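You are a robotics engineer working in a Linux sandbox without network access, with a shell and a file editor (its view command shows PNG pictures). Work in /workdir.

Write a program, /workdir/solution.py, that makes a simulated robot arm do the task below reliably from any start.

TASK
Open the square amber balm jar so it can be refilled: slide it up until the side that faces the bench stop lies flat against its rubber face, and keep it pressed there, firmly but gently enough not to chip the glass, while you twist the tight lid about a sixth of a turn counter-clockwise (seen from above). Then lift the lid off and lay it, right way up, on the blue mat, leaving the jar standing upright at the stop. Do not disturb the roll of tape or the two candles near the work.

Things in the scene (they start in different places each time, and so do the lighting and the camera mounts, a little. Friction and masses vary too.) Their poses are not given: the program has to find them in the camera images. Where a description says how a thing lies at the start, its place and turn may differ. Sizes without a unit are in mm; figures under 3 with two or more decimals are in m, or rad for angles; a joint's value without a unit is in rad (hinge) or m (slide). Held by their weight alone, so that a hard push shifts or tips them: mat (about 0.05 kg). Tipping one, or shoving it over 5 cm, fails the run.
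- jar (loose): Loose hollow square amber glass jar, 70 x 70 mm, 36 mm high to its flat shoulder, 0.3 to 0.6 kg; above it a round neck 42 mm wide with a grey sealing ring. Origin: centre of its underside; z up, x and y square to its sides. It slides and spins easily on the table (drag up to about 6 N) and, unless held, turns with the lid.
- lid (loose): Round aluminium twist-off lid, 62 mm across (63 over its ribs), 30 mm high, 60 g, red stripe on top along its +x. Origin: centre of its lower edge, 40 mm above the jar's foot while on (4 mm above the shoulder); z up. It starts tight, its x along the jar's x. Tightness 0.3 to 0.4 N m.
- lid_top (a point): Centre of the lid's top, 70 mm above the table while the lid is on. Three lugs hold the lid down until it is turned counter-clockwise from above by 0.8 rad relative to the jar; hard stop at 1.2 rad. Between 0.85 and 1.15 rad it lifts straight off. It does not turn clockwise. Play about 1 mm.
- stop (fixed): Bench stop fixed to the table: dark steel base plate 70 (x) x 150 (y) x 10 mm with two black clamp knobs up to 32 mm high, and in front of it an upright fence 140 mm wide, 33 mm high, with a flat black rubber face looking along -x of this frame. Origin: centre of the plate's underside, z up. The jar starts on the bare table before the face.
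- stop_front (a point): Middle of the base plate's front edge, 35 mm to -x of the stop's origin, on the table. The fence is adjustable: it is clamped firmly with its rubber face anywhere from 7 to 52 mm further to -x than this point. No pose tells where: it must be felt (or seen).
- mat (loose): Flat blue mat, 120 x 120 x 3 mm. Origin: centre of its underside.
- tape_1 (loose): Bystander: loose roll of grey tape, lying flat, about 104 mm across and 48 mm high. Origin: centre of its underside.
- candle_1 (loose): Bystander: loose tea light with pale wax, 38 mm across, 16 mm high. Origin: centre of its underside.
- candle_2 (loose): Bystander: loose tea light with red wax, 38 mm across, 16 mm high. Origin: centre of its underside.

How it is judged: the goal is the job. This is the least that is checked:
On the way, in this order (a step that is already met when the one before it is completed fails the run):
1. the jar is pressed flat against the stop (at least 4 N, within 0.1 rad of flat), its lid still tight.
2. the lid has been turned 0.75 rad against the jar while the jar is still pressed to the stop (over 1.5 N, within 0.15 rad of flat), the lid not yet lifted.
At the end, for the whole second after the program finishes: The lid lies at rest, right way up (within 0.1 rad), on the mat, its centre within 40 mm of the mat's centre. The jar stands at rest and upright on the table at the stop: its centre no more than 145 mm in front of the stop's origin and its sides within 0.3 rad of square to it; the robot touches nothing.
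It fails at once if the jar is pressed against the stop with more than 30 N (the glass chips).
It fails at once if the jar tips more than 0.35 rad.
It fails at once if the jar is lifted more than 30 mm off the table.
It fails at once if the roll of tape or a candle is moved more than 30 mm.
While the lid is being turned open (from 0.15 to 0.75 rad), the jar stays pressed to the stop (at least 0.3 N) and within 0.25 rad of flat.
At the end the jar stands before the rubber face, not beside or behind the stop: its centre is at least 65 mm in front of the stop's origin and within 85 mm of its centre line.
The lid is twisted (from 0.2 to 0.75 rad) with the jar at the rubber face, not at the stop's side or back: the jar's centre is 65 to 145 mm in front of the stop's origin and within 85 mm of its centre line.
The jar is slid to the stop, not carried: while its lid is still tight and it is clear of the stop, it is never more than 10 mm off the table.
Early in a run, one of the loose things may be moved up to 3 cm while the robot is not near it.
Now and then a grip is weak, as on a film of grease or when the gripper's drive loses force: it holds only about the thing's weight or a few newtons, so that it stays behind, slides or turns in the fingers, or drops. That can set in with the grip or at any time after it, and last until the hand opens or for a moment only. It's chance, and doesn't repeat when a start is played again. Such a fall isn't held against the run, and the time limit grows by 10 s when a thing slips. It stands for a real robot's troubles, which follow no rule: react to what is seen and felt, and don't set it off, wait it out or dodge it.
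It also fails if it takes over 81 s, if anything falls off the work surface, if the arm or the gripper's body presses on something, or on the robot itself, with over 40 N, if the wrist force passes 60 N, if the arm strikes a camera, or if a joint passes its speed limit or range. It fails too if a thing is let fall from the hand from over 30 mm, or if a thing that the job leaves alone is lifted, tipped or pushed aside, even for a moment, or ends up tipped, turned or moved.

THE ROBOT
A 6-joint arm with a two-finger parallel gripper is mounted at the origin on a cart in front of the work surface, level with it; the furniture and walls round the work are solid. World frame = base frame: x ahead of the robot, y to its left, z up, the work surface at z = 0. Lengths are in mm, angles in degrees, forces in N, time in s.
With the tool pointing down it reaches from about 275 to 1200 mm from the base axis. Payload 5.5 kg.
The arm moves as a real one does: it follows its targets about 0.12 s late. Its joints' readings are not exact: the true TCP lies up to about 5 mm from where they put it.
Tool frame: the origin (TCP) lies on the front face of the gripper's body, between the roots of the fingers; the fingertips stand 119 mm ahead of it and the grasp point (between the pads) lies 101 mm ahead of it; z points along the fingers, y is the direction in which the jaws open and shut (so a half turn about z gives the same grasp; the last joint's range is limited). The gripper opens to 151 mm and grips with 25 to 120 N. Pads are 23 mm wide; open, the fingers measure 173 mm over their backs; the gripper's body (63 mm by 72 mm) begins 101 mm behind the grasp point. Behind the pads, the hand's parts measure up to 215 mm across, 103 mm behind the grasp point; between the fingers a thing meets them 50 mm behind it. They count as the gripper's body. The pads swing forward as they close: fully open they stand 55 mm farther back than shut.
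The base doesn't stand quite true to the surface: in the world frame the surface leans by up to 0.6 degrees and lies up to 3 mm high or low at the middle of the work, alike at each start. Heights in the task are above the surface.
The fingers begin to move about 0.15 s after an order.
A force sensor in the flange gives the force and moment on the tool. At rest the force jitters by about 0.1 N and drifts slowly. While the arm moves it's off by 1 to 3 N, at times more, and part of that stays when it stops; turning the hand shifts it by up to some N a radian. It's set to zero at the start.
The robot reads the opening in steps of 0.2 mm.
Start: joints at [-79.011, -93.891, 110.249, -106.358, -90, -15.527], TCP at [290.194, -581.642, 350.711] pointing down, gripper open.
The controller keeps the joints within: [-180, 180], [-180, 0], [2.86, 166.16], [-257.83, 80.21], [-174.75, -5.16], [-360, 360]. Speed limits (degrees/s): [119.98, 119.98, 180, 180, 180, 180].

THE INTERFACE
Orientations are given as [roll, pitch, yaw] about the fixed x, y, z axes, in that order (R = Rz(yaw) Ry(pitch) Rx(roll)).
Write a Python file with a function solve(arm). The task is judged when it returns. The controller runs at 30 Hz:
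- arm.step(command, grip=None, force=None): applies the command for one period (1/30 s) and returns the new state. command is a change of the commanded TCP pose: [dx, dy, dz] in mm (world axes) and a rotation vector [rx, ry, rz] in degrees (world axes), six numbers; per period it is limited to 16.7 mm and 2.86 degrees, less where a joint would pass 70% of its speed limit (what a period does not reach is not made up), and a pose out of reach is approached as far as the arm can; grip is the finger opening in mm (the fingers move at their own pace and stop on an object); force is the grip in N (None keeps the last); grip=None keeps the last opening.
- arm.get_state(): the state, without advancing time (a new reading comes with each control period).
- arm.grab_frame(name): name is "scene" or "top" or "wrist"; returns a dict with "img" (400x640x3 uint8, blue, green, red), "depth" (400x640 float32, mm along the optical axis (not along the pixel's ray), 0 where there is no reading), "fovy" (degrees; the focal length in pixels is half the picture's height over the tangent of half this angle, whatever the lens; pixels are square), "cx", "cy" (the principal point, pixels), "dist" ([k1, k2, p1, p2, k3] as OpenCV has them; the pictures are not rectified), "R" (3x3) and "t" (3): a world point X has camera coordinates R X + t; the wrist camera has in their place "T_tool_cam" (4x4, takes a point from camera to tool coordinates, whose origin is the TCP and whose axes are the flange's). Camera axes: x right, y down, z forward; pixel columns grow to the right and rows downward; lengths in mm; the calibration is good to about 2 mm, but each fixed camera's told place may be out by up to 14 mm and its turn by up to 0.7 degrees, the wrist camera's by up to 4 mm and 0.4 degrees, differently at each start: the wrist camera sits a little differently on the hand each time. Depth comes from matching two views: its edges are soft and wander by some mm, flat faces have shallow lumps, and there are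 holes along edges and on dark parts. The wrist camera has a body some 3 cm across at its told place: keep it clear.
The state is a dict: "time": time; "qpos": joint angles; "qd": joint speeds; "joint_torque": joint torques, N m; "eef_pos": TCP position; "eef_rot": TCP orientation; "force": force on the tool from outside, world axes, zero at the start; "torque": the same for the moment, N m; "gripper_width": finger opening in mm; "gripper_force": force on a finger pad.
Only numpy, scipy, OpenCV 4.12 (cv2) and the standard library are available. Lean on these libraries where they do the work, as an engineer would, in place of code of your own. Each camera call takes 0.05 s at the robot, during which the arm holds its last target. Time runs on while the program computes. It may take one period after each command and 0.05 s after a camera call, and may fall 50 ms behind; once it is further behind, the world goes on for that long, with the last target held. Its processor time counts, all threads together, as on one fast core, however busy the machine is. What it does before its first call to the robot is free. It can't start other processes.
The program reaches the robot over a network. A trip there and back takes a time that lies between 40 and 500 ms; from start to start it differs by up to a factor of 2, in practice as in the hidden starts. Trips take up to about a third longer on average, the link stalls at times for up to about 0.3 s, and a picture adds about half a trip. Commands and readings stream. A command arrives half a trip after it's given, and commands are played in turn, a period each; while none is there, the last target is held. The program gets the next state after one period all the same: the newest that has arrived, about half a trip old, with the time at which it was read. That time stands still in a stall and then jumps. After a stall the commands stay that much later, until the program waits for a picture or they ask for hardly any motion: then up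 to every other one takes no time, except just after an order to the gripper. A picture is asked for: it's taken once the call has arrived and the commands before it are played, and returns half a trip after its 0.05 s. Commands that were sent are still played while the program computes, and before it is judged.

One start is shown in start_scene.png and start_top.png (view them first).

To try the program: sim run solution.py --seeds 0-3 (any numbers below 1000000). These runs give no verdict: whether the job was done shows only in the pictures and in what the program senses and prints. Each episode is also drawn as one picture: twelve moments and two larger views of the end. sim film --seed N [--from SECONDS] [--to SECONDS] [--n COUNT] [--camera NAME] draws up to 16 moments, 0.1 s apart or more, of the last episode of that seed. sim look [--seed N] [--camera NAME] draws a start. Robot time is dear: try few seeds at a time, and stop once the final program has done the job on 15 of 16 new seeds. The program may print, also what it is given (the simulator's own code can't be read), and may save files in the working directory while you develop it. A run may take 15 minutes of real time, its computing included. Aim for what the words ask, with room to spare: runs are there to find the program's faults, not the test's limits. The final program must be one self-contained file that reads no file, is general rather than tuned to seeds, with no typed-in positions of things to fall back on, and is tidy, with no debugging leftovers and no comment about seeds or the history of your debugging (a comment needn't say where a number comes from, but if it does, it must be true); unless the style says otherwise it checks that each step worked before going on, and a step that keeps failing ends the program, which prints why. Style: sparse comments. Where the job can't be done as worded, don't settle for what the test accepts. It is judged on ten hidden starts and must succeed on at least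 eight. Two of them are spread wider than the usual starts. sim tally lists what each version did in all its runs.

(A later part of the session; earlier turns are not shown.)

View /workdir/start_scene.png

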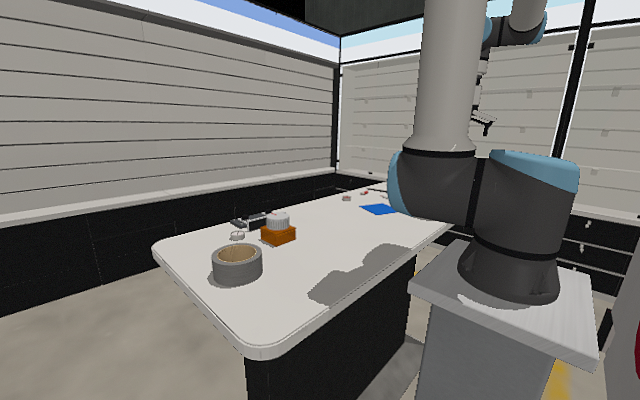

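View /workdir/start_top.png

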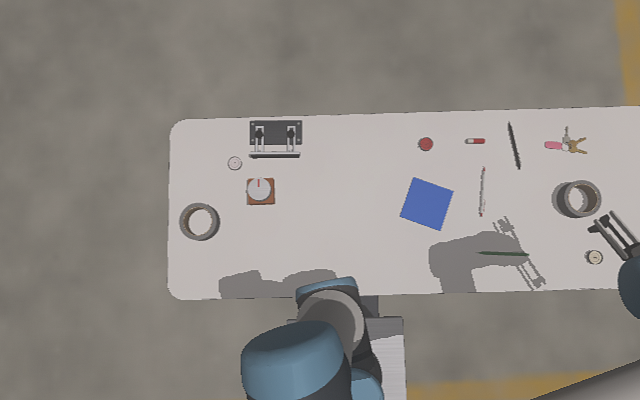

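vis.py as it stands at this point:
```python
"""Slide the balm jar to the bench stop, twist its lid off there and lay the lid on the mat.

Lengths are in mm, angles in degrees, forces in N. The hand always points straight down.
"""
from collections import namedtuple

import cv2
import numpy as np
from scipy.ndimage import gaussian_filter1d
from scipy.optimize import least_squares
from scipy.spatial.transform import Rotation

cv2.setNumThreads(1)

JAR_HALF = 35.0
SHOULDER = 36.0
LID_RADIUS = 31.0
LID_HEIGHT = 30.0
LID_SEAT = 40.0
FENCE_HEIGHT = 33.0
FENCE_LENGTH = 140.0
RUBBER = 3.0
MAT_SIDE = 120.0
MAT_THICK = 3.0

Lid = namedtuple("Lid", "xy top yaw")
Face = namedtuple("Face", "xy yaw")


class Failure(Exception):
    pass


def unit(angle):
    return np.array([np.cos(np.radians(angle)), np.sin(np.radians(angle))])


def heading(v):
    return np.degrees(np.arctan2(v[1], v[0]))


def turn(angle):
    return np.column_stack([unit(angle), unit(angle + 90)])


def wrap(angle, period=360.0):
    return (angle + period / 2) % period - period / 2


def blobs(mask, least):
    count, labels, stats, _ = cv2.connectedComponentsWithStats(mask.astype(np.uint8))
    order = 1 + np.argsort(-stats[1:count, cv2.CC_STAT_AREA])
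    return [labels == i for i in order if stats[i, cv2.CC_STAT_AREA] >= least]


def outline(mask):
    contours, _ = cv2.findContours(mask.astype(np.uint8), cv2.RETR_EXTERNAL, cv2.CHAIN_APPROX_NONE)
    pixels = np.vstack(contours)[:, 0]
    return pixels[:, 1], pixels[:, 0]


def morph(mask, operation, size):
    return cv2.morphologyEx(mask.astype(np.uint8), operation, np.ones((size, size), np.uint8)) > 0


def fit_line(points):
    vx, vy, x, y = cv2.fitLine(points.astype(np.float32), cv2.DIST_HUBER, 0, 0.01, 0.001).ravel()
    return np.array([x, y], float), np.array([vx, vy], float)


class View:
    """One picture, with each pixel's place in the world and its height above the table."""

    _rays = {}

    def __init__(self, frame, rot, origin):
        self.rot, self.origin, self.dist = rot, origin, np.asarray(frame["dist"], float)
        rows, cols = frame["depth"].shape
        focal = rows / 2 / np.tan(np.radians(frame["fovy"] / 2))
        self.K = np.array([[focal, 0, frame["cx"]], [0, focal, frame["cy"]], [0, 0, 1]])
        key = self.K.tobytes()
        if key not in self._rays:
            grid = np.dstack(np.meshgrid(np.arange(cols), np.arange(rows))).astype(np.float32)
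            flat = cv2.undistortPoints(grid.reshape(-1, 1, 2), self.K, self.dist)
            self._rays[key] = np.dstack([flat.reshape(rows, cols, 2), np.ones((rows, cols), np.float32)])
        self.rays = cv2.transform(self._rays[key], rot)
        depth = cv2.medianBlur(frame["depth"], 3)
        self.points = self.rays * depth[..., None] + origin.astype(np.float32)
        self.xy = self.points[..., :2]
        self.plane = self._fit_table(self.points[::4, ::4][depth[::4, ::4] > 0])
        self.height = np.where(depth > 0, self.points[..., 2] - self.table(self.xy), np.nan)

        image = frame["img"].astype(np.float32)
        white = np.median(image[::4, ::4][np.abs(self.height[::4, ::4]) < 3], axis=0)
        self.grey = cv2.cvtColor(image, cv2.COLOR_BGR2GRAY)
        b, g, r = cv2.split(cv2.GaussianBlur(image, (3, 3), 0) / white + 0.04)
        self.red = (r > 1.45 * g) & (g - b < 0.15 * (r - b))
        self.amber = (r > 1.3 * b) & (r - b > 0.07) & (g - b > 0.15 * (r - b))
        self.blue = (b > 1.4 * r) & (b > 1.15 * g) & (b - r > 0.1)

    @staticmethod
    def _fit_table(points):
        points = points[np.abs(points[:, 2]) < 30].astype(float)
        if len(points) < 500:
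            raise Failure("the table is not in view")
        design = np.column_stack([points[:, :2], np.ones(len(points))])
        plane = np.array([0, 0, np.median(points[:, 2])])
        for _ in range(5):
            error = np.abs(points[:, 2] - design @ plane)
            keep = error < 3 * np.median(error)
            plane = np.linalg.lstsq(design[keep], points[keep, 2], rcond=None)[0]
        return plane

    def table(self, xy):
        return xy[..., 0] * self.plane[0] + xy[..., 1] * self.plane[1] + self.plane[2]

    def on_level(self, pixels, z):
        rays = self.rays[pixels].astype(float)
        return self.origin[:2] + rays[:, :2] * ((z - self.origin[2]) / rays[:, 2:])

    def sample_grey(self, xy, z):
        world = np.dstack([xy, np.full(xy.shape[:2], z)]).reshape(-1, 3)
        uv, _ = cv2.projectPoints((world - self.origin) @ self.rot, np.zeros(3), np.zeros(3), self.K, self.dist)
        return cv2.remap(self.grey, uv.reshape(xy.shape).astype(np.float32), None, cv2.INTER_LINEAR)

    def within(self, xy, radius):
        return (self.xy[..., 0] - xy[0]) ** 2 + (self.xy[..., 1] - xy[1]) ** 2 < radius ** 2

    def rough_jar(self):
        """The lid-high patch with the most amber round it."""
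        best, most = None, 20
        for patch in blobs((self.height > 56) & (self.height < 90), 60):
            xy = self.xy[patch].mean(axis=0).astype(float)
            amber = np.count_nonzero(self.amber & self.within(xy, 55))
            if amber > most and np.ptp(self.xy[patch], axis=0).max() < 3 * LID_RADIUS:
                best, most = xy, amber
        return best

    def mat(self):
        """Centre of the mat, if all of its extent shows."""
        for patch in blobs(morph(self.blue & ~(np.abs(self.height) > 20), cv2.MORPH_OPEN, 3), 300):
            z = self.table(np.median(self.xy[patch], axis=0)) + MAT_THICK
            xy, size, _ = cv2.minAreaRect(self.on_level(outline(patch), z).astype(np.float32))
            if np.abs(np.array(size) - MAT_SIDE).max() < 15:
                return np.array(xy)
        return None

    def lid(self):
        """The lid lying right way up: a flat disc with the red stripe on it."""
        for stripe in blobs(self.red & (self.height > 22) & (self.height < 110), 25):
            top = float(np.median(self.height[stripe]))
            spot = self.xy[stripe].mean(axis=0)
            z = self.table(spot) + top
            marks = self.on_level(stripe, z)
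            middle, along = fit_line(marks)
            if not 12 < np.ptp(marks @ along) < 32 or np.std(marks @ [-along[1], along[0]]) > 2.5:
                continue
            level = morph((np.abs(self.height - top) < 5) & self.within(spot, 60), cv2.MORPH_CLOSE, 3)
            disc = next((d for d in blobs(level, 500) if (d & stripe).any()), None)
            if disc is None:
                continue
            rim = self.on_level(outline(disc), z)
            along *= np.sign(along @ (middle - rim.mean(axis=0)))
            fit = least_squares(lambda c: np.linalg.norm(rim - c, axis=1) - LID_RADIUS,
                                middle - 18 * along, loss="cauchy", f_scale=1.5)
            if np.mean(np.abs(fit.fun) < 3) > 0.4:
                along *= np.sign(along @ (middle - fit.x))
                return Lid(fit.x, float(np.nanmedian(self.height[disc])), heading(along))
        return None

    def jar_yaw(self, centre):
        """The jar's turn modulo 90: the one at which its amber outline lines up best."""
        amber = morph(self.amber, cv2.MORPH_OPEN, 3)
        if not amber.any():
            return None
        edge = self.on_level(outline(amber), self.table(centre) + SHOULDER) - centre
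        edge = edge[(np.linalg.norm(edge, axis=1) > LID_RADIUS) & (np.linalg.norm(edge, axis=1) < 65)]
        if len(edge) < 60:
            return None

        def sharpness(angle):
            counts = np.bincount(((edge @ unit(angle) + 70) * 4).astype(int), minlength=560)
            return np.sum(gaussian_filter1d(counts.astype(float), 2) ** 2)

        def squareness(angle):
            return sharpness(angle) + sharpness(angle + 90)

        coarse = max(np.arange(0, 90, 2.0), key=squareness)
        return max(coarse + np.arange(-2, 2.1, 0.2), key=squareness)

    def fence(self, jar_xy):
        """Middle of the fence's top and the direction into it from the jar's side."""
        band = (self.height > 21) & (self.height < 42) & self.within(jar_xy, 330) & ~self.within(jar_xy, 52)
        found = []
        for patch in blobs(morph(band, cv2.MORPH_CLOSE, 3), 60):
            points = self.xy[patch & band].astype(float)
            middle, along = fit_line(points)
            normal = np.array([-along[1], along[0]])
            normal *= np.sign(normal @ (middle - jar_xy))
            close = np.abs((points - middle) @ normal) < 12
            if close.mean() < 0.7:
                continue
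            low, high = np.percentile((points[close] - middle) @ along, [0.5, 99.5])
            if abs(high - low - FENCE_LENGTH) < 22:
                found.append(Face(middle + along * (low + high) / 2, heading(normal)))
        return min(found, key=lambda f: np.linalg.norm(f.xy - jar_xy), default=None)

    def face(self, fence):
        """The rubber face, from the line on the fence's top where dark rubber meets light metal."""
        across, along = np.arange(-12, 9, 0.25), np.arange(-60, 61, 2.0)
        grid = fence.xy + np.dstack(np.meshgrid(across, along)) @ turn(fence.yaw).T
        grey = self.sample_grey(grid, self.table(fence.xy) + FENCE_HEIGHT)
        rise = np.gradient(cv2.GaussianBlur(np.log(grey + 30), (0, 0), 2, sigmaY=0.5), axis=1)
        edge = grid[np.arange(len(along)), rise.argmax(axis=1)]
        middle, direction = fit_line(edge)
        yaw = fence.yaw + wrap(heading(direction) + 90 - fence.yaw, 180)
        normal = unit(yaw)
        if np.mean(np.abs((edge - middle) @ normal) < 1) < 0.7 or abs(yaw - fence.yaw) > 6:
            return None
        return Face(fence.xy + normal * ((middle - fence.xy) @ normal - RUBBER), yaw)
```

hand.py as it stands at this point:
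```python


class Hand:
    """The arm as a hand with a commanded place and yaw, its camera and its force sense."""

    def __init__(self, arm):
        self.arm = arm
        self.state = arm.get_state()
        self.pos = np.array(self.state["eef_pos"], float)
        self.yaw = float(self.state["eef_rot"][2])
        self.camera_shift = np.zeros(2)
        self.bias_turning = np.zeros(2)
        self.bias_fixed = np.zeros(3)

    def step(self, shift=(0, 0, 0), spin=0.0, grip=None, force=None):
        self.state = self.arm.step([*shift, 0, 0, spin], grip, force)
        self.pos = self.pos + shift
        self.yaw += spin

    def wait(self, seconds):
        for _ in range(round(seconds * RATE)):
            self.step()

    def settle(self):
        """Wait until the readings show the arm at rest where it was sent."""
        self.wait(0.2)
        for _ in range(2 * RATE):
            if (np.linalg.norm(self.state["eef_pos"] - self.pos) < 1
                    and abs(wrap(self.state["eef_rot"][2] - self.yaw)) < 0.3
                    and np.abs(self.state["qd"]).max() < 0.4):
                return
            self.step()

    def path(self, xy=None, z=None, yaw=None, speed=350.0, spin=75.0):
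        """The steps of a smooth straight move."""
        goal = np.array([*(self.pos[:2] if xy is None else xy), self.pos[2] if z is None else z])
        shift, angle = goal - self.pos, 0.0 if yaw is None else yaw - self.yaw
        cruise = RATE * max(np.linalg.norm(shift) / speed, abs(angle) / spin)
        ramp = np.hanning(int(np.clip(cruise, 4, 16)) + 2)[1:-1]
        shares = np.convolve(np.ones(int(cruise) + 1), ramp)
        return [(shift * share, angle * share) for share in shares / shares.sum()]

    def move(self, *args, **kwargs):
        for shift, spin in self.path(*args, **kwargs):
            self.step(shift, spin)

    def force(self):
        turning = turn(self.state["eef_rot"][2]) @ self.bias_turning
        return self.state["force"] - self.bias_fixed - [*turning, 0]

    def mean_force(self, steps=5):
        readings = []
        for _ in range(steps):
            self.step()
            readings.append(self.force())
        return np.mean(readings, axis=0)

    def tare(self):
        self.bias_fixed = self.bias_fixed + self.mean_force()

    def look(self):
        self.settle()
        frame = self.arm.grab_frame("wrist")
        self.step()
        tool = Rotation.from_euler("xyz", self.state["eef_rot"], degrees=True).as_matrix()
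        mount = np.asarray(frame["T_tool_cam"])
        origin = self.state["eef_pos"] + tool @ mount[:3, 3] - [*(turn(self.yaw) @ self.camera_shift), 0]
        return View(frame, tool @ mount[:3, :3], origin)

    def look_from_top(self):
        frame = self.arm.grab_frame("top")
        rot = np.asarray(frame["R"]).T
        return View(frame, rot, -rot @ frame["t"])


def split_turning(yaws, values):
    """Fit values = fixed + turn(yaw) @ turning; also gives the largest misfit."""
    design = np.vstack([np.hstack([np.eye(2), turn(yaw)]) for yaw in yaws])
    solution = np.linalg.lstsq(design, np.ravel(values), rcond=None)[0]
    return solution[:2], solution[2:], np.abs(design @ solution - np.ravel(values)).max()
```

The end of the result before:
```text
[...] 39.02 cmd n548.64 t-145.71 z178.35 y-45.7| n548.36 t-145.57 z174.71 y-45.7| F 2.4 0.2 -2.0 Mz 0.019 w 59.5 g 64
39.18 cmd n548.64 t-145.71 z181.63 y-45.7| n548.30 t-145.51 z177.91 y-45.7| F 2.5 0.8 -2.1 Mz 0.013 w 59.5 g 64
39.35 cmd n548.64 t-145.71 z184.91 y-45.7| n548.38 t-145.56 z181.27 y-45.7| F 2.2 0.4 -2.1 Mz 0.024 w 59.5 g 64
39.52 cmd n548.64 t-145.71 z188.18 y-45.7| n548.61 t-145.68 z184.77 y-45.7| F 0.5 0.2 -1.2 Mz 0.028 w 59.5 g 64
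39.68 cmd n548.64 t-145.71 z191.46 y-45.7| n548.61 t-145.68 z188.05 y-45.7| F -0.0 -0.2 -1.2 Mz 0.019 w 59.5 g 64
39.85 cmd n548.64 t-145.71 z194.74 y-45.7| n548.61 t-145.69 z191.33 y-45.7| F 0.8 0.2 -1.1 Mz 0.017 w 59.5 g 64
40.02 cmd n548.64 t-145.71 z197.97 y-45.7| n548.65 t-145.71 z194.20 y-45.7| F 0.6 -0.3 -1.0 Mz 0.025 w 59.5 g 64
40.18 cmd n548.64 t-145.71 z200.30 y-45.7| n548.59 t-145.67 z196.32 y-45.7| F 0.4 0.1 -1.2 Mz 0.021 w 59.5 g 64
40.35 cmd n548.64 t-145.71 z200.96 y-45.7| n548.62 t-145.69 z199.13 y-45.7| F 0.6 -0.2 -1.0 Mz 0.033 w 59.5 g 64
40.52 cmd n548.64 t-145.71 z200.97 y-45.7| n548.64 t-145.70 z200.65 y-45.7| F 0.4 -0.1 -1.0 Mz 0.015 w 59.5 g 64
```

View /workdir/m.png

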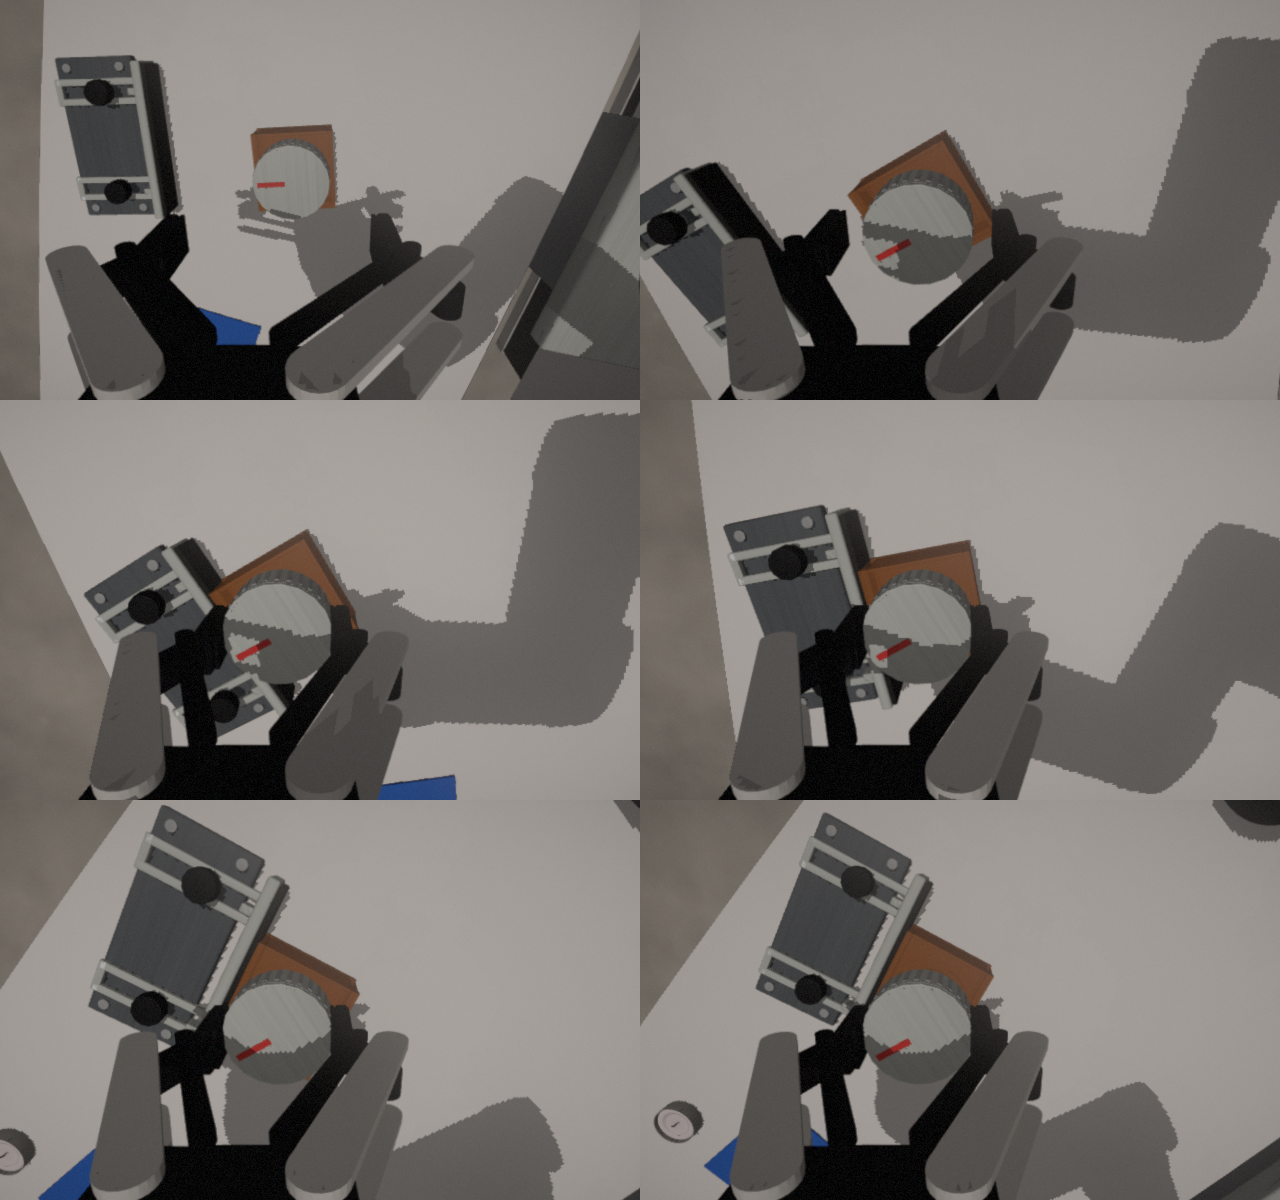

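```bash
cd /workdir; rm pics/look_*; for s in $(seq 100 129); do sim look --seed $s --camera top; done | awk '{print $2}' > l.txt; python3 -c "
import cv2,numpy as np
I=[cv2.imread(l.strip())[95:295,160:500] for l in open('l.txt')]
cv2.imwrite('m.png',np.vstack([np.hstack(I[i:i+5]) for i in range(0,30,5)]))"
```

View /workdir/m.png

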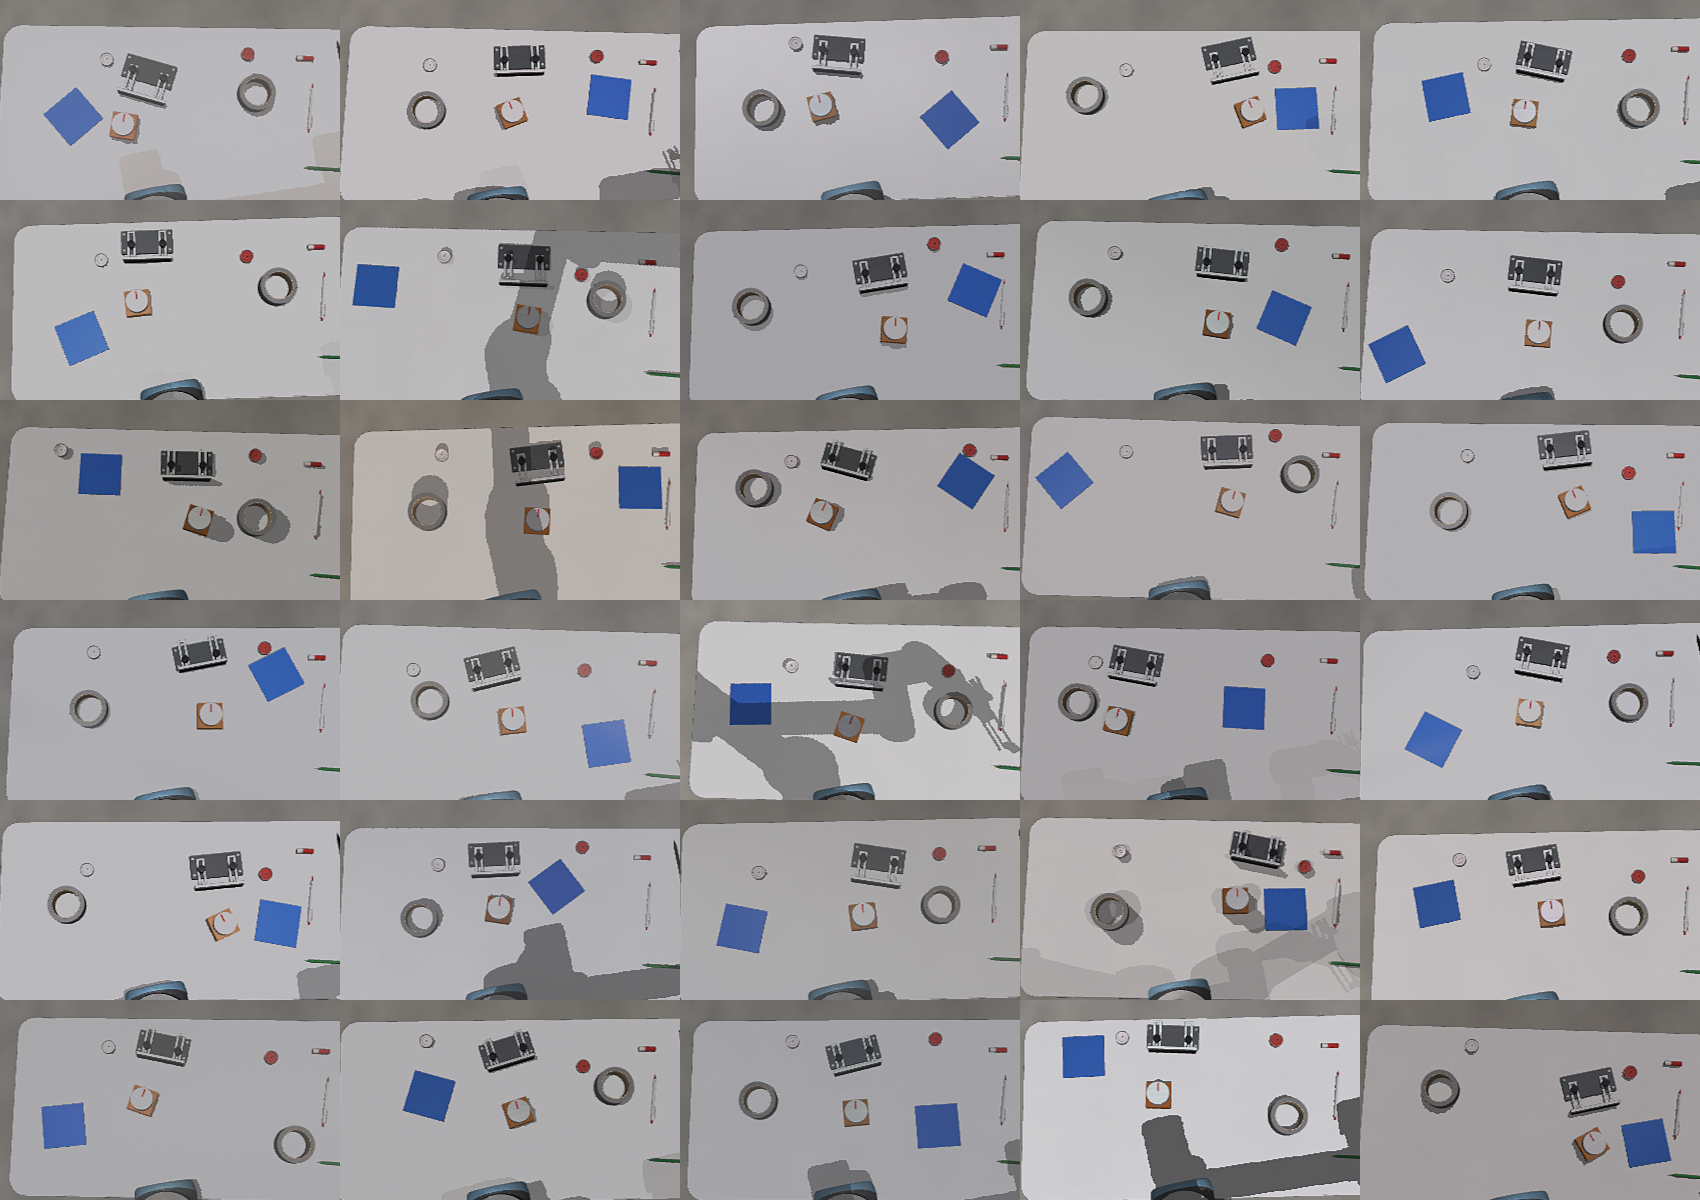

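```bash
cd /workdir; python3 - <<'E'
s=open('vis.py').read()
s=s.replace('''Lid = namedtuple''','''RATE = 30
FINGER_REACH = 115.0  # TCP to fingertips, with the jaws on the lid
OPEN, CLEAR, SHUT = 151.0, 86.0, 40.0
GRIP_FORCE = 70.0
HOVER = 55.0
PRESS = 17.0
PRESS_LIMIT = 25.0
STANDOFF = 3.0
TWIST = 58.0
TWIST_STAGE = 15.0
# Hand yaw, from the push direction, at which the twist starts: the jaws then sweep evenly
# through that direction, so a pad always stands behind the lid.
START_YAW = -90.0 - TWIST / 2
LIFT = 40.0
TRIES = 3

Lid = namedtuple''',1)
s=s.replace('''class Failure(Exception):
    pass
''','''class Failure(Exception):
    """The job cannot go on."""


class Setback(Exception):
    """A step did not work, but may after letting go and gripping afresh."""
''')
a=s.index("    def mat(self)"); b=s.index("    def lid(self)")
s=s[:a]+'''    def flat_blue(self):
        return morph(self.blue & ~(np.abs(self.height) > 20), cv2.MORPH_OPEN, 3)

    def rough_mat(self):
        """Centre of a blue patch of the mat's size."""
        for patch in blobs(self.flat_blue(), 300):
            z = self.table(np.median(self.xy[patch], axis=0)) + MAT_THICK
            xy, size, _ = cv2.minAreaRect(self.on_level(outline(patch), z).astype(np.float32))
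            if np.abs(np.array(size) - MAT_SIDE).max() < 20:
                return np.array(xy)
        return None

    def mat(self, near):
        """Centre of the mat, from those of its edges that nothing hides."""
        blue = self.flat_blue()
        bare = morph((np.abs(self.height) < 8) & ~morph(blue, cv2.MORPH_DILATE, 5), cv2.MORPH_OPEN, 3)
        edge = blue & ~morph(blue, cv2.MORPH_ERODE, 3) & morph(bare, cv2.MORPH_DILATE, 9)
        edge = self.on_level(edge, self.table(near) + MAT_THICK)
        edge = edge[np.linalg.norm(edge - near, axis=1) < 1.3 * MAT_SIDE]
        if len(edge) < 100:
            return None
        axes = turn(square_angle(edge - near))
        inside = self.on_level(blue, self.table(near) + MAT_THICK)
        inside = np.median(inside[np.linalg.norm(inside - near, axis=1) < 1.3 * MAT_SIDE], axis=0)
        centre = []
        for axis in axes.T:
            counts, bounds = np.histogram(edge @ axis, bins=inside @ axis + np.arange(-MAT_SIDE, MAT_SIDE, 2))
            if counts.max() < 25:
                return None
            side = bounds[counts.argmax()] + 1
            centre.append(side + np.sign(inside @ axis - side) * MAT_SIDE / 2)
        return axes @ centre

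'''+s[b:]
a=s.index("        if len(edge) < 60:\n            return None\n\n        def sharp"); b=s.index("    def fence(self")
s=s[:a]+'''        return square_angle(edge) if len(edge) >= 60 else None

    def shoulder(self, centre):
        """Height of the amber top that shows round the neck or lid."""
        heights = self.height[self.amber & self.within(centre, 46) & ~self.within(centre, 26)]
        return float(np.nanmedian(heights)) if len(heights) >= 50 else None

    def finger_room(self, xy, yaw):
        """Minus the number of pixels that stand where the open fingers would come down."""
        local = np.abs((self.xy[(self.height > 8) & (self.height < 80)] - xy) @ turn(yaw))
        return -np.count_nonzero((local[:, 0] < 18) & (np.abs(local[:, 1] - 50) < 14))

'''+s[b:]
s=s.replace("The jar's turn modulo 90: the one at which its amber outline lines up best.","The jar's turn modulo 90, from its amber outline.")
s=s.replace('''class View:''','''def square_angle(edge):
    """The turn, modulo 90, at which outline points line up best along two square axes."""
    def sharpness(angle):
        across = edge @ unit(angle)
        counts = np.bincount(((across - across.min()) * 4).astype(int)).astype(float)
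        return np.sum(gaussian_filter1d(np.pad(counts, 8), 2) ** 2)

    def squareness(angle):
        return sharpness(angle) + sharpness(angle + 90)

    coarse = max(np.arange(0, 90, 1.5), key=squareness)
    return max(coarse + np.arange(-1.4, 1.5, 0.2), key=squareness)


class View:''')
s=s.replace("(self.height < 110), 25","(self.height < 135), 25")
open('vis.py','w').write(s)

s=open('hand.py').read()
s=s.replace('''        self.wait(0.2)
        for _ in range(2 * RATE):
            if (np.linalg.norm(self.state["eef_pos"] - self.pos) < 1
''','''        self.wait(0.2)
        for _ in range(2 * RATE):
            if (np.linalg.norm(self.state["eef_pos"] - self.pos) < 2.5
''').replace("< 0.4):","< 0.5):")
s=s.replace('''        self.bias_fixed = np.zeros(3)
''','''        self.bias_fixed = np.zeros(3)
        self.held_width = None
''')
s=s.replace('''    def look(self):''','''    def comply(self, wanted, sideways=True):
        """One period's small shift that brings the force on the hand towards the wanted one."""
        speed = np.array([0.16 * sideways, 0.16 * sideways, 0.06]) * (self.force() - wanted)
        return speed * min(1.0, 2.5 / max(np.linalg.norm(speed), 1e-6)) / RATE

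    def open(self, width):
        self.held_width = None
        self.step(grip=width)
        for _ in range(2 * RATE):
            if abs(self.state["gripper_width"] - width) < 2:
                return
            self.step()
        raise Failure("the gripper does not open")

    def close(self):
        self.step(grip=SHUT, force=GRIP_FORCE)
        widths = []
        for _ in range(2 * RATE):
            self.step()
            widths.append(self.state["gripper_width"])
            if len(widths) > 6 and widths[-1] < 2 * LID_RADIUS + 3 and np.ptp(widths[-6:]) < 0.3:
                break
        self.held_width = widths[-1]
        if abs(self.held_width - 2 * LID_RADIUS) > 7:
            raise Setback(f"the jaws closed to {self.held_width:.0f} mm, not on the lid")

    def holding(self):
        return abs(self.state["gripper_width"] - self.held_width) < 1.5

    def look(self):''')
open('hand.py','w').write(s)
E
cat > job.py <<'E'


def lid_turn(lid, jar_yaw):
    return wrap(lid.yaw - jar_yaw - 35, 90) + 35


class Job:
    def __init__(self, arm):
        self.hand = Hand(arm)
        self.face = None
        self.mat_xy = None
        self.lid_xy = None
        self.table_z = 0.0

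    def run(self):
        fence = self.survey()
        self.calibrate(fence.yaw + START_YAW)
        self.find_face(fence)
        self.retry(self.open_jar)
        self.retry(self.lay_lid)

    def retry(self, step):
        for _ in range(TRIES + 1):
            try:
                return step()
            except Setback as setback:
                print(f"{self.hand.state['time']:.1f} s: {setback}")
                reason = setback
                self.let_go()
        raise Failure(f"{step.__name__} keeps failing: {reason}")

    def grip_z(self, lid_top):
        """TCP height at which the pads cover most of a lid whose top is this high."""
        cover = 24.0 if lid_top > LID_SEAT else 21.0
        return self.table_z + lid_top - cover + FINGER_REACH

    def hover_z(self):
        return self.grip_z(LID_SEAT + LID_HEIGHT) + HOVER

    def let_go(self):
        self.hand.open(CLEAR)
        self.hand.move(z=max(self.hand.pos[2], self.hover_z()), speed=150)

    def survey(self):
        """Rough places of the jar, the mat and the fence."""
        hand = self.hand
        for _ in range(TRIES):
            view = hand.look_from_top()
            self.lid_xy, self.mat_xy = view.rough_jar(), view.rough_mat()
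            if self.lid_xy is not None and self.mat_xy is not None:
                break
        else:
            raise Failure("the top camera does not show both the jar and the mat")
        fence = view.fence(self.lid_xy)
        for side in (-90, 90, 0):
            if fence is None:
                hand.move(self.lid_xy, self.hover_z() + 130, heading(self.lid_xy) + side)
                fence = hand.look().fence(self.lid_xy)
        if fence is None:
            raise Failure("the bench stop is not to be seen")
        return fence

    def sight_lid(self):
        """Find the lid with the empty hand, going higher if it does not show."""
        hand = self.hand
        for attempt in range(TRIES):
            if attempt:
                hand.open(OPEN)
                hand.move(z=hand.pos[2] + 70)
            view = hand.look()
            lid = view.lid()
            if lid is not None:
                self.lid_xy, self.table_z = lid.xy, view.table(lid.xy)
                return view, lid
        raise Failure("the lid is not to be seen lying right way up")

    def calibrate(self, yaw):
        """Turn the hand over the lid: what turns with it is camera offset and force bias."""
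        hand = self.hand
        hand.move(self.lid_xy, self.hover_z() + 60, yaw + 180)
        self.sight_lid()
        hand.move(self.lid_xy, self.hover_z() + 10)
        for attempt in range(TRIES):
            yaws, places, forces = [], [], []
            for angle in (0, 90, 180) if attempt % 2 else (180, 90, 0):
                hand.move(yaw=yaw + angle)
                places.append(self.sight_lid()[1].xy)
                forces.append(hand.mean_force()[:2])
                yaws.append(hand.yaw)
            self.lid_xy, shift, misfit = split_turning(yaws, places)
            if misfit < 1.5:
                hand.camera_shift = shift
                hand.bias_turning = split_turning(yaws, forces)[1]
                return
        raise Failure("the views of the lid do not agree")

    def find_face(self, fence):
        hand = self.hand
        for attempt in range(TRIES):
            yaw = fence.yaw - 90
            spot = fence.xy - (55 + 15 * attempt) * unit(fence.yaw) - 30 * unit(yaw)
            hand.move(spot, self.hover_z() + 60 + 30 * attempt, yaw)
            view = hand.look()
            fence = view.fence(self.lid_xy) or fence
            self.face = view.face(fence)
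            if self.face is not None:
                return
        raise Failure("the rubber face is not to be seen")

    def grasp(self, lid, yaw):
        hand = self.hand
        hand.step(grip=CLEAR)
        hand.move(lid.xy, yaw=yaw)
        hand.open(CLEAR)
        hand.move(z=self.grip_z(lid.top), speed=120)
        hand.settle()
        hand.tare()
        hand.close()

    def inspect(self):
        """The held lid, its turn against the jar, and the turn that would bring the jar flat."""
        for _ in range(TRIES):
            view = self.hand.look()
            lid = view.lid()
            jar_yaw = None if lid is None else view.jar_yaw(lid.xy)
            if jar_yaw is not None:
                self.lid_xy = lid.xy
                return lid, lid_turn(lid, jar_yaw), wrap(self.face.yaw - jar_yaw, 90)
        raise Setback("the lid and jar do not show between the fingers")

    def gap(self, lid):
        return (self.face.xy - lid.xy) @ unit(self.face.yaw) - JAR_HALF

    def open_jar(self):
        hand = self.hand
        hand.step(grip=CLEAR + 15)
        hand.move(self.lid_xy, self.hover_z(), self.face.yaw + START_YAW)
        view, lid = self.sight_lid()
        if np.linalg.norm(lid.xy - hand.pos[:2]) > 8:
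            hand.move(lid.xy, self.hover_z())
            view, lid = self.sight_lid()
        jar_yaw = view.jar_yaw(lid.xy)
        if lid.top < LID_SEAT + LID_HEIGHT / 2:
            return
        if jar_yaw is None:
            raise Setback("the jar does not show under the lid")
        turned, skew = lid_turn(lid, jar_yaw), wrap(self.face.yaw - jar_yaw, 90)
        self.grasp(lid, self.face.yaw + START_YAW + turned - skew)
        if turned < TWIST - 5 or abs(skew) > 6:
            self.press(self.slide(lid, skew))
            try:
                self.twist()
            finally:
                self.ease(0.0)
        self.lift()

    def slide(self, lid, skew):
        """Slide the jar up to just before the face, square to it; gives the gap that is left."""
        hand, normal = self.hand, unit(self.face.yaw)
        load = np.array([0, 0, 1.5])
        for _ in range(RATE // 2):
            hand.step(hand.comply(load, sideways=False))
        for _ in range(TRIES):
            aside = (lid.xy - self.face.xy) @ unit(self.face.yaw + 90)
            if self.gap(lid) < STANDOFF + 1.5 and abs(skew) < 1.5 and abs(aside) < 20:
                return self.gap(lid)
            goal = self.face.xy - (JAR_HALF + STANDOFF) * normal
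            for shift, spin in hand.path(hand.pos[:2] + goal - lid.xy, yaw=hand.yaw + skew, speed=45, spin=20):
                hand.step(shift + hand.comply(load, sideways=False), spin)
                if np.linalg.norm(hand.force()[:2]) > 14 or not hand.holding():
                    raise Setback("the jar does not slide freely with the hand")
            lid, _, skew = self.inspect()
            if np.linalg.norm(lid.xy - hand.pos[:2]) > 3.5:
                raise Setback("the lid slid in the fingers")
        raise Setback("the jar does not turn with the hand")

    def push(self):
        return -self.hand.force()[:2] @ unit(self.face.yaw)

    def pressing(self, push):
        return np.array([*(-push * unit(self.face.yaw)), 1.5])

    def ease(self, push, travel=3.0, seconds=2.0):
        """Bring the push on the stop to a value, within a limited travel; tells if it got there."""
        hand, start = self.hand, self.hand.pos.copy()
        for _ in range(round(seconds * RATE)):
            if abs(self.push() - push) < 2:
                return True
            if np.linalg.norm(hand.pos - start) > travel or (push > self.push() and not hand.holding()):
                return False
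            hand.step(hand.comply(self.pressing(push)))
        return False

    def press(self, gap):
        if not self.ease(PRESS, travel=max(gap, 0) + 7, seconds=7):
            pushed = self.push()
            self.ease(0.0)
            raise Setback(f"the push on the stop came to {pushed:.0f} N only")

    def twist(self):
        """Turn the lid in stages under a steady push, seeing after each that it followed."""
        hand = self.hand
        lid, turned, skew = self.inspect()
        regrips = 0
        while turned < TWIST - 3:
            if abs(skew) > 4.5 or self.gap(lid) > 3:
                raise Setback("the jar is not flat against the stop")
            if np.linalg.norm(lid.xy - hand.pos[:2]) > 5:
                raise Setback("the lid slid in the fingers")
            stage, before, anchor = min(TWIST_STAGE, TWIST - turned), turned, hand.pos.copy()
            for _, spin in hand.path(yaw=hand.yaw + stage, spin=20):
                if not hand.holding():
                    break
                free = np.linalg.norm(hand.pos - anchor) < 1.2 or self.push() > PRESS
                hand.step(hand.comply(self.pressing(PRESS)) * free, spin * (self.push() < PRESS_LIMIT))
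            lid, turned, skew = self.inspect()
            if turned - before < 0.6 * stage:
                if turned < 6 or regrips == 2:
                    raise Setback("the lid does not turn with the hand")
                regrips += 1
                self.regrip_pressing()
                lid, turned, skew = self.inspect()

    def regrip_pressing(self):
        """Open and shut the jaws while the rear pad keeps the jar against the stop."""
        hand = self.hand
        print(f"{hand.state['time']:.1f} s: the lid turned in the fingers; gripping afresh")
        light = PRESS / 2
        self.ease(light)
        jaw = unit(self.face.yaw + wrap(hand.yaw + 90 - self.face.yaw, 180))
        touch = 2 * LID_RADIUS
        widths = touch + 12 * np.hanning(3 * RATE)
        hand.step(grip=touch)
        hand.wait(0.2)
        for width, change in zip(widths[1:], np.diff(widths)):
            # The pads draw back up the fingers as they part.
            follow = np.array([*(jaw * change / 2), -0.26 * change])
            hand.step(follow + hand.comply(self.pressing(light)), grip=width)
        hand.close()
        self.press(0.0)

    def lift(self):
        """Lift the lid off, first a little way to see that the jar stays behind."""
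        hand = self.hand
        seated, turned, _ = self.inspect()
        if not TWIST - 7 < turned < TWIST + 7:
            raise Setback(f"the lid is turned by {turned:.0f} degrees, where it does not lift off")
        start = hand.pos[2]
        for rise, speed in ((12, 25), (LIFT, 50)):
            hand.move(z=start + rise, speed=speed)
            view = hand.look()
            lid, shoulder = view.lid(), view.shoulder(seated.xy)
            if shoulder is not None and shoulder > SHOULDER + 7:
                hand.move(z=start, speed=25)
                raise Setback("the jar came up with the lid")
            if lid is None or lid.top < seated.top + rise - 6:
                raise Setback("the lid did not come up with the hand")
        jar_yaw = view.jar_yaw(seated.xy)
        if jar_yaw is not None and abs(wrap(jar_yaw - self.face.yaw, 90)) > 15:
            raise Failure("the open jar does not stand square to the stop")

    def pick_up(self):
        """Take up a lid that was let go of, and raise it to carrying height."""
        hand = self.hand
        view, lid = self.sight_lid()
        hand.move(lid.xy, self.hover_z())
        view, lid = self.sight_lid()
        turns = (0, 30, -30, 60, -60, 90)
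        self.grasp(lid, hand.yaw + max(turns, key=lambda a: view.finger_room(lid.xy, hand.yaw + a) // 20))
        hand.move(z=self.grip_z(LID_SEAT + LID_HEIGHT) + LIFT, speed=100)

    def lay_lid(self):
        hand = self.hand
        if hand.held_width is None:
            self.pick_up()
        # Stop short, so that the camera sees the mat past the lid.
        for shift, spin in hand.path(self.mat_xy - 45 * unit(hand.yaw), speed=220):
            hand.step(shift, spin)
            if hand.state["gripper_width"] < hand.held_width - 6:
                raise Setback("the lid dropped")
        view = hand.look()
        lid, mat_xy = view.lid(), view.mat(self.mat_xy)
        if mat_xy is not None:
            self.mat_xy = mat_xy
        if lid is None or lid.top < LID_SEAT + LID_HEIGHT:
            raise Setback("the lid is no longer in the fingers")
        self.table_z = view.table(self.mat_xy)
        rest = hand.pos[2] - (view.table(lid.xy) + lid.top) + self.table_z + MAT_THICK + LID_HEIGHT
        hand.move(hand.pos[:2] + self.mat_xy - lid.xy, speed=150)
        hand.move(z=rest + 3, speed=100)
        hand.settle()
        hand.tare()
        while hand.force()[2] < 2 and hand.pos[2] > rest - 3:
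            hand.step((0, 0, -2.5 / RATE))
        self.let_go()
        view, lid = self.sight_lid()
        mat_xy = view.mat(self.mat_xy)
        if mat_xy is not None:
            self.mat_xy = mat_xy
        if np.linalg.norm(lid.xy - self.mat_xy) > 25 or abs(lid.top - MAT_THICK - LID_HEIGHT) > 4:
            raise Setback("the lid does not lie in the middle of the mat")


def solve(arm):
    try:
        Job(arm).run()
        print("done: the jar stands open at the stop and its lid lies on the mat")
    except Failure as failure:
        print(f"stopped: {failure}")
E
cat > dbg2.py <<'E'

def _wrap(name):
    f=getattr(Job,name)
    def g(self,*a,**k):
        mark(name,None,unit(self.face.yaw) if self.face else None); t=self.hand.state['time']
        r=f(self,*a,**k); H=self.hand
        if name=='inspect': print('  %.1f insp off'%t,r[0].xy-H.pos[:2],'gap %.1f turned %.1f skew %.1f push %.1f Fz %.1f w %.1f'%(self.gap(r[0]),r[1],r[2],self.push(),H.force()[2],H.state['gripper_width']))
        elif name=='calibrate': print('  %.1f calib'%H.state['time'],H.camera_shift,H.bias_turning)
        elif name=='lay_lid':
            print('  %.1f laid: off mat'%H.state['time'],self.lid_xy-self.mat_xy)
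        return r
    g.__name__=name
    setattr(Job,name,g)
for _n in 'calibrate find_face grasp slide press twist inspect ease lift lay_lid let_go regrip_pressing pick_up'.split(): _wrap(_n)
_vm=View.mat
def _mat(s,near):
    r=_vm(s,near); print('  mat',None if r is None else r-near); return r
View.mat=_mat
E
cat > b.sh <<'E'
cat vis.py hand.py job.py > solution.py; cat solution.py dbg.py dbg2.py > run.py
E
sh b.sh; sim run run.py --seeds 106,117
```

```text
seed 106: ran (42.81 s, 0.13 s of it while the program computed)
  peaks (forces smoothed over 0.04 s; joint_speed as a share of its limit): {'wrist_N': 18.18, 'joint_speed': 0.4}
  printed:
      8.9 calib [1.7 0.4] [-3.   1.1]
      16.0 insp off [-0.8  0.1] gap 3.8 turned -0.2 skew -0.0 push 0.9 Fz 0.6 w 59.0
      20.3 insp off [-2.   0.3] gap -1.2 turned -0.4 skew -0.0 push 14.7 Fz 6.4 w 59.0
      22.0 insp off [-2.4  0.4] gap -1.2 turned 14.6 skew -0.2 push 15.6 Fz 5.7 w 59.0
      23.6 insp off [-2.4  0.2] gap -1.3 turned 30.2 skew 0.2 push 16.5 Fz 5.4 w 59.0
      25.3 insp off [-2.8 -0.1] gap -1.0 turned 45.1 skew 0.2 push 16.5 Fz 5.0 w 59.0
      26.8 insp off [-2.1 -0.4] gap -1.7 turned 57.8 skew 0.2 push 15.6 Fz 3.9 w 59.0
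      29.2 insp off [-1.2 -0.3] gap -0.3 turned 57.3 skew -0.2 push 3.5 Fz -2.1 w 59.0
      mat [24.6  1.1]
      mat [ 0.7 -1.3]
      41.4 laid: off mat [0.3 1.7]
    done: the jar stands open at the stop and its lid lies on the mat
    /workdir/data/r_9449.pkl
seed 117: ran (46.84 s, 0.12 s of it while the program computed)
  peaks (forces smoothed over 0.04 s; joint_speed as a share of its limit): {'wrist_N': 18.0, 'joint_speed': 0.43}
  printed:
      8.5 calib [ 1.4 -1.1] [5.1 1.6]
    13.5 s: the jar does not slide freely with the hand
      20.3 insp off [ 1.1 -1. ] gap 1.8 turned -0.1 skew -1.6 push 1.3 Fz -0.5 w 59.7
      20.8 insp off [ 1. -1.] gap 3.1 turned -1.1 skew -1.0 push 0.3 Fz -1.0 w 59.7
      25.4 insp off [-0.3 -0.8] gap -1.5 turned 0.2 skew 0.3 push 15.2 Fz 6.7 w 59.7
      27.0 insp off [-0.6 -0.2] gap -1.3 turned 14.9 skew 0.1 push 16.2 Fz 6.3 w 59.7
      28.6 insp off [-0.1  0.1] gap -2.1 turned 30.1 skew 0.3 push 15.9 Fz 5.6 w 59.7
      30.3 insp off [-0.5  0.3] gap -1.7 turned 45.4 skew 0.5 push 17.1 Fz 5.3 w 59.7
      31.8 insp off [-0.3  0.5] gap -1.9 turned 57.6 skew 0.3 push 16.4 Fz 5.6 w 59.7
      34.1 insp off [1.  0.4] gap -1.1 turned 57.9 skew 0.5 push 3.0 Fz -1.5 w 59.7
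      mat [  3.8 -36.8]
      mat [-0.5  0.5]
      45.5 laid: off mat [-0.5 -0.8]
    done: the jar stands open at the stop and its lid lies on the mat
    /workdir/data/r_59140.pkl
seed 106 drawn, picture: /workdir/pics/film_6_106.png
seed 117 drawn, picture: /workdir/pics/film_6_117.png
2 run
```

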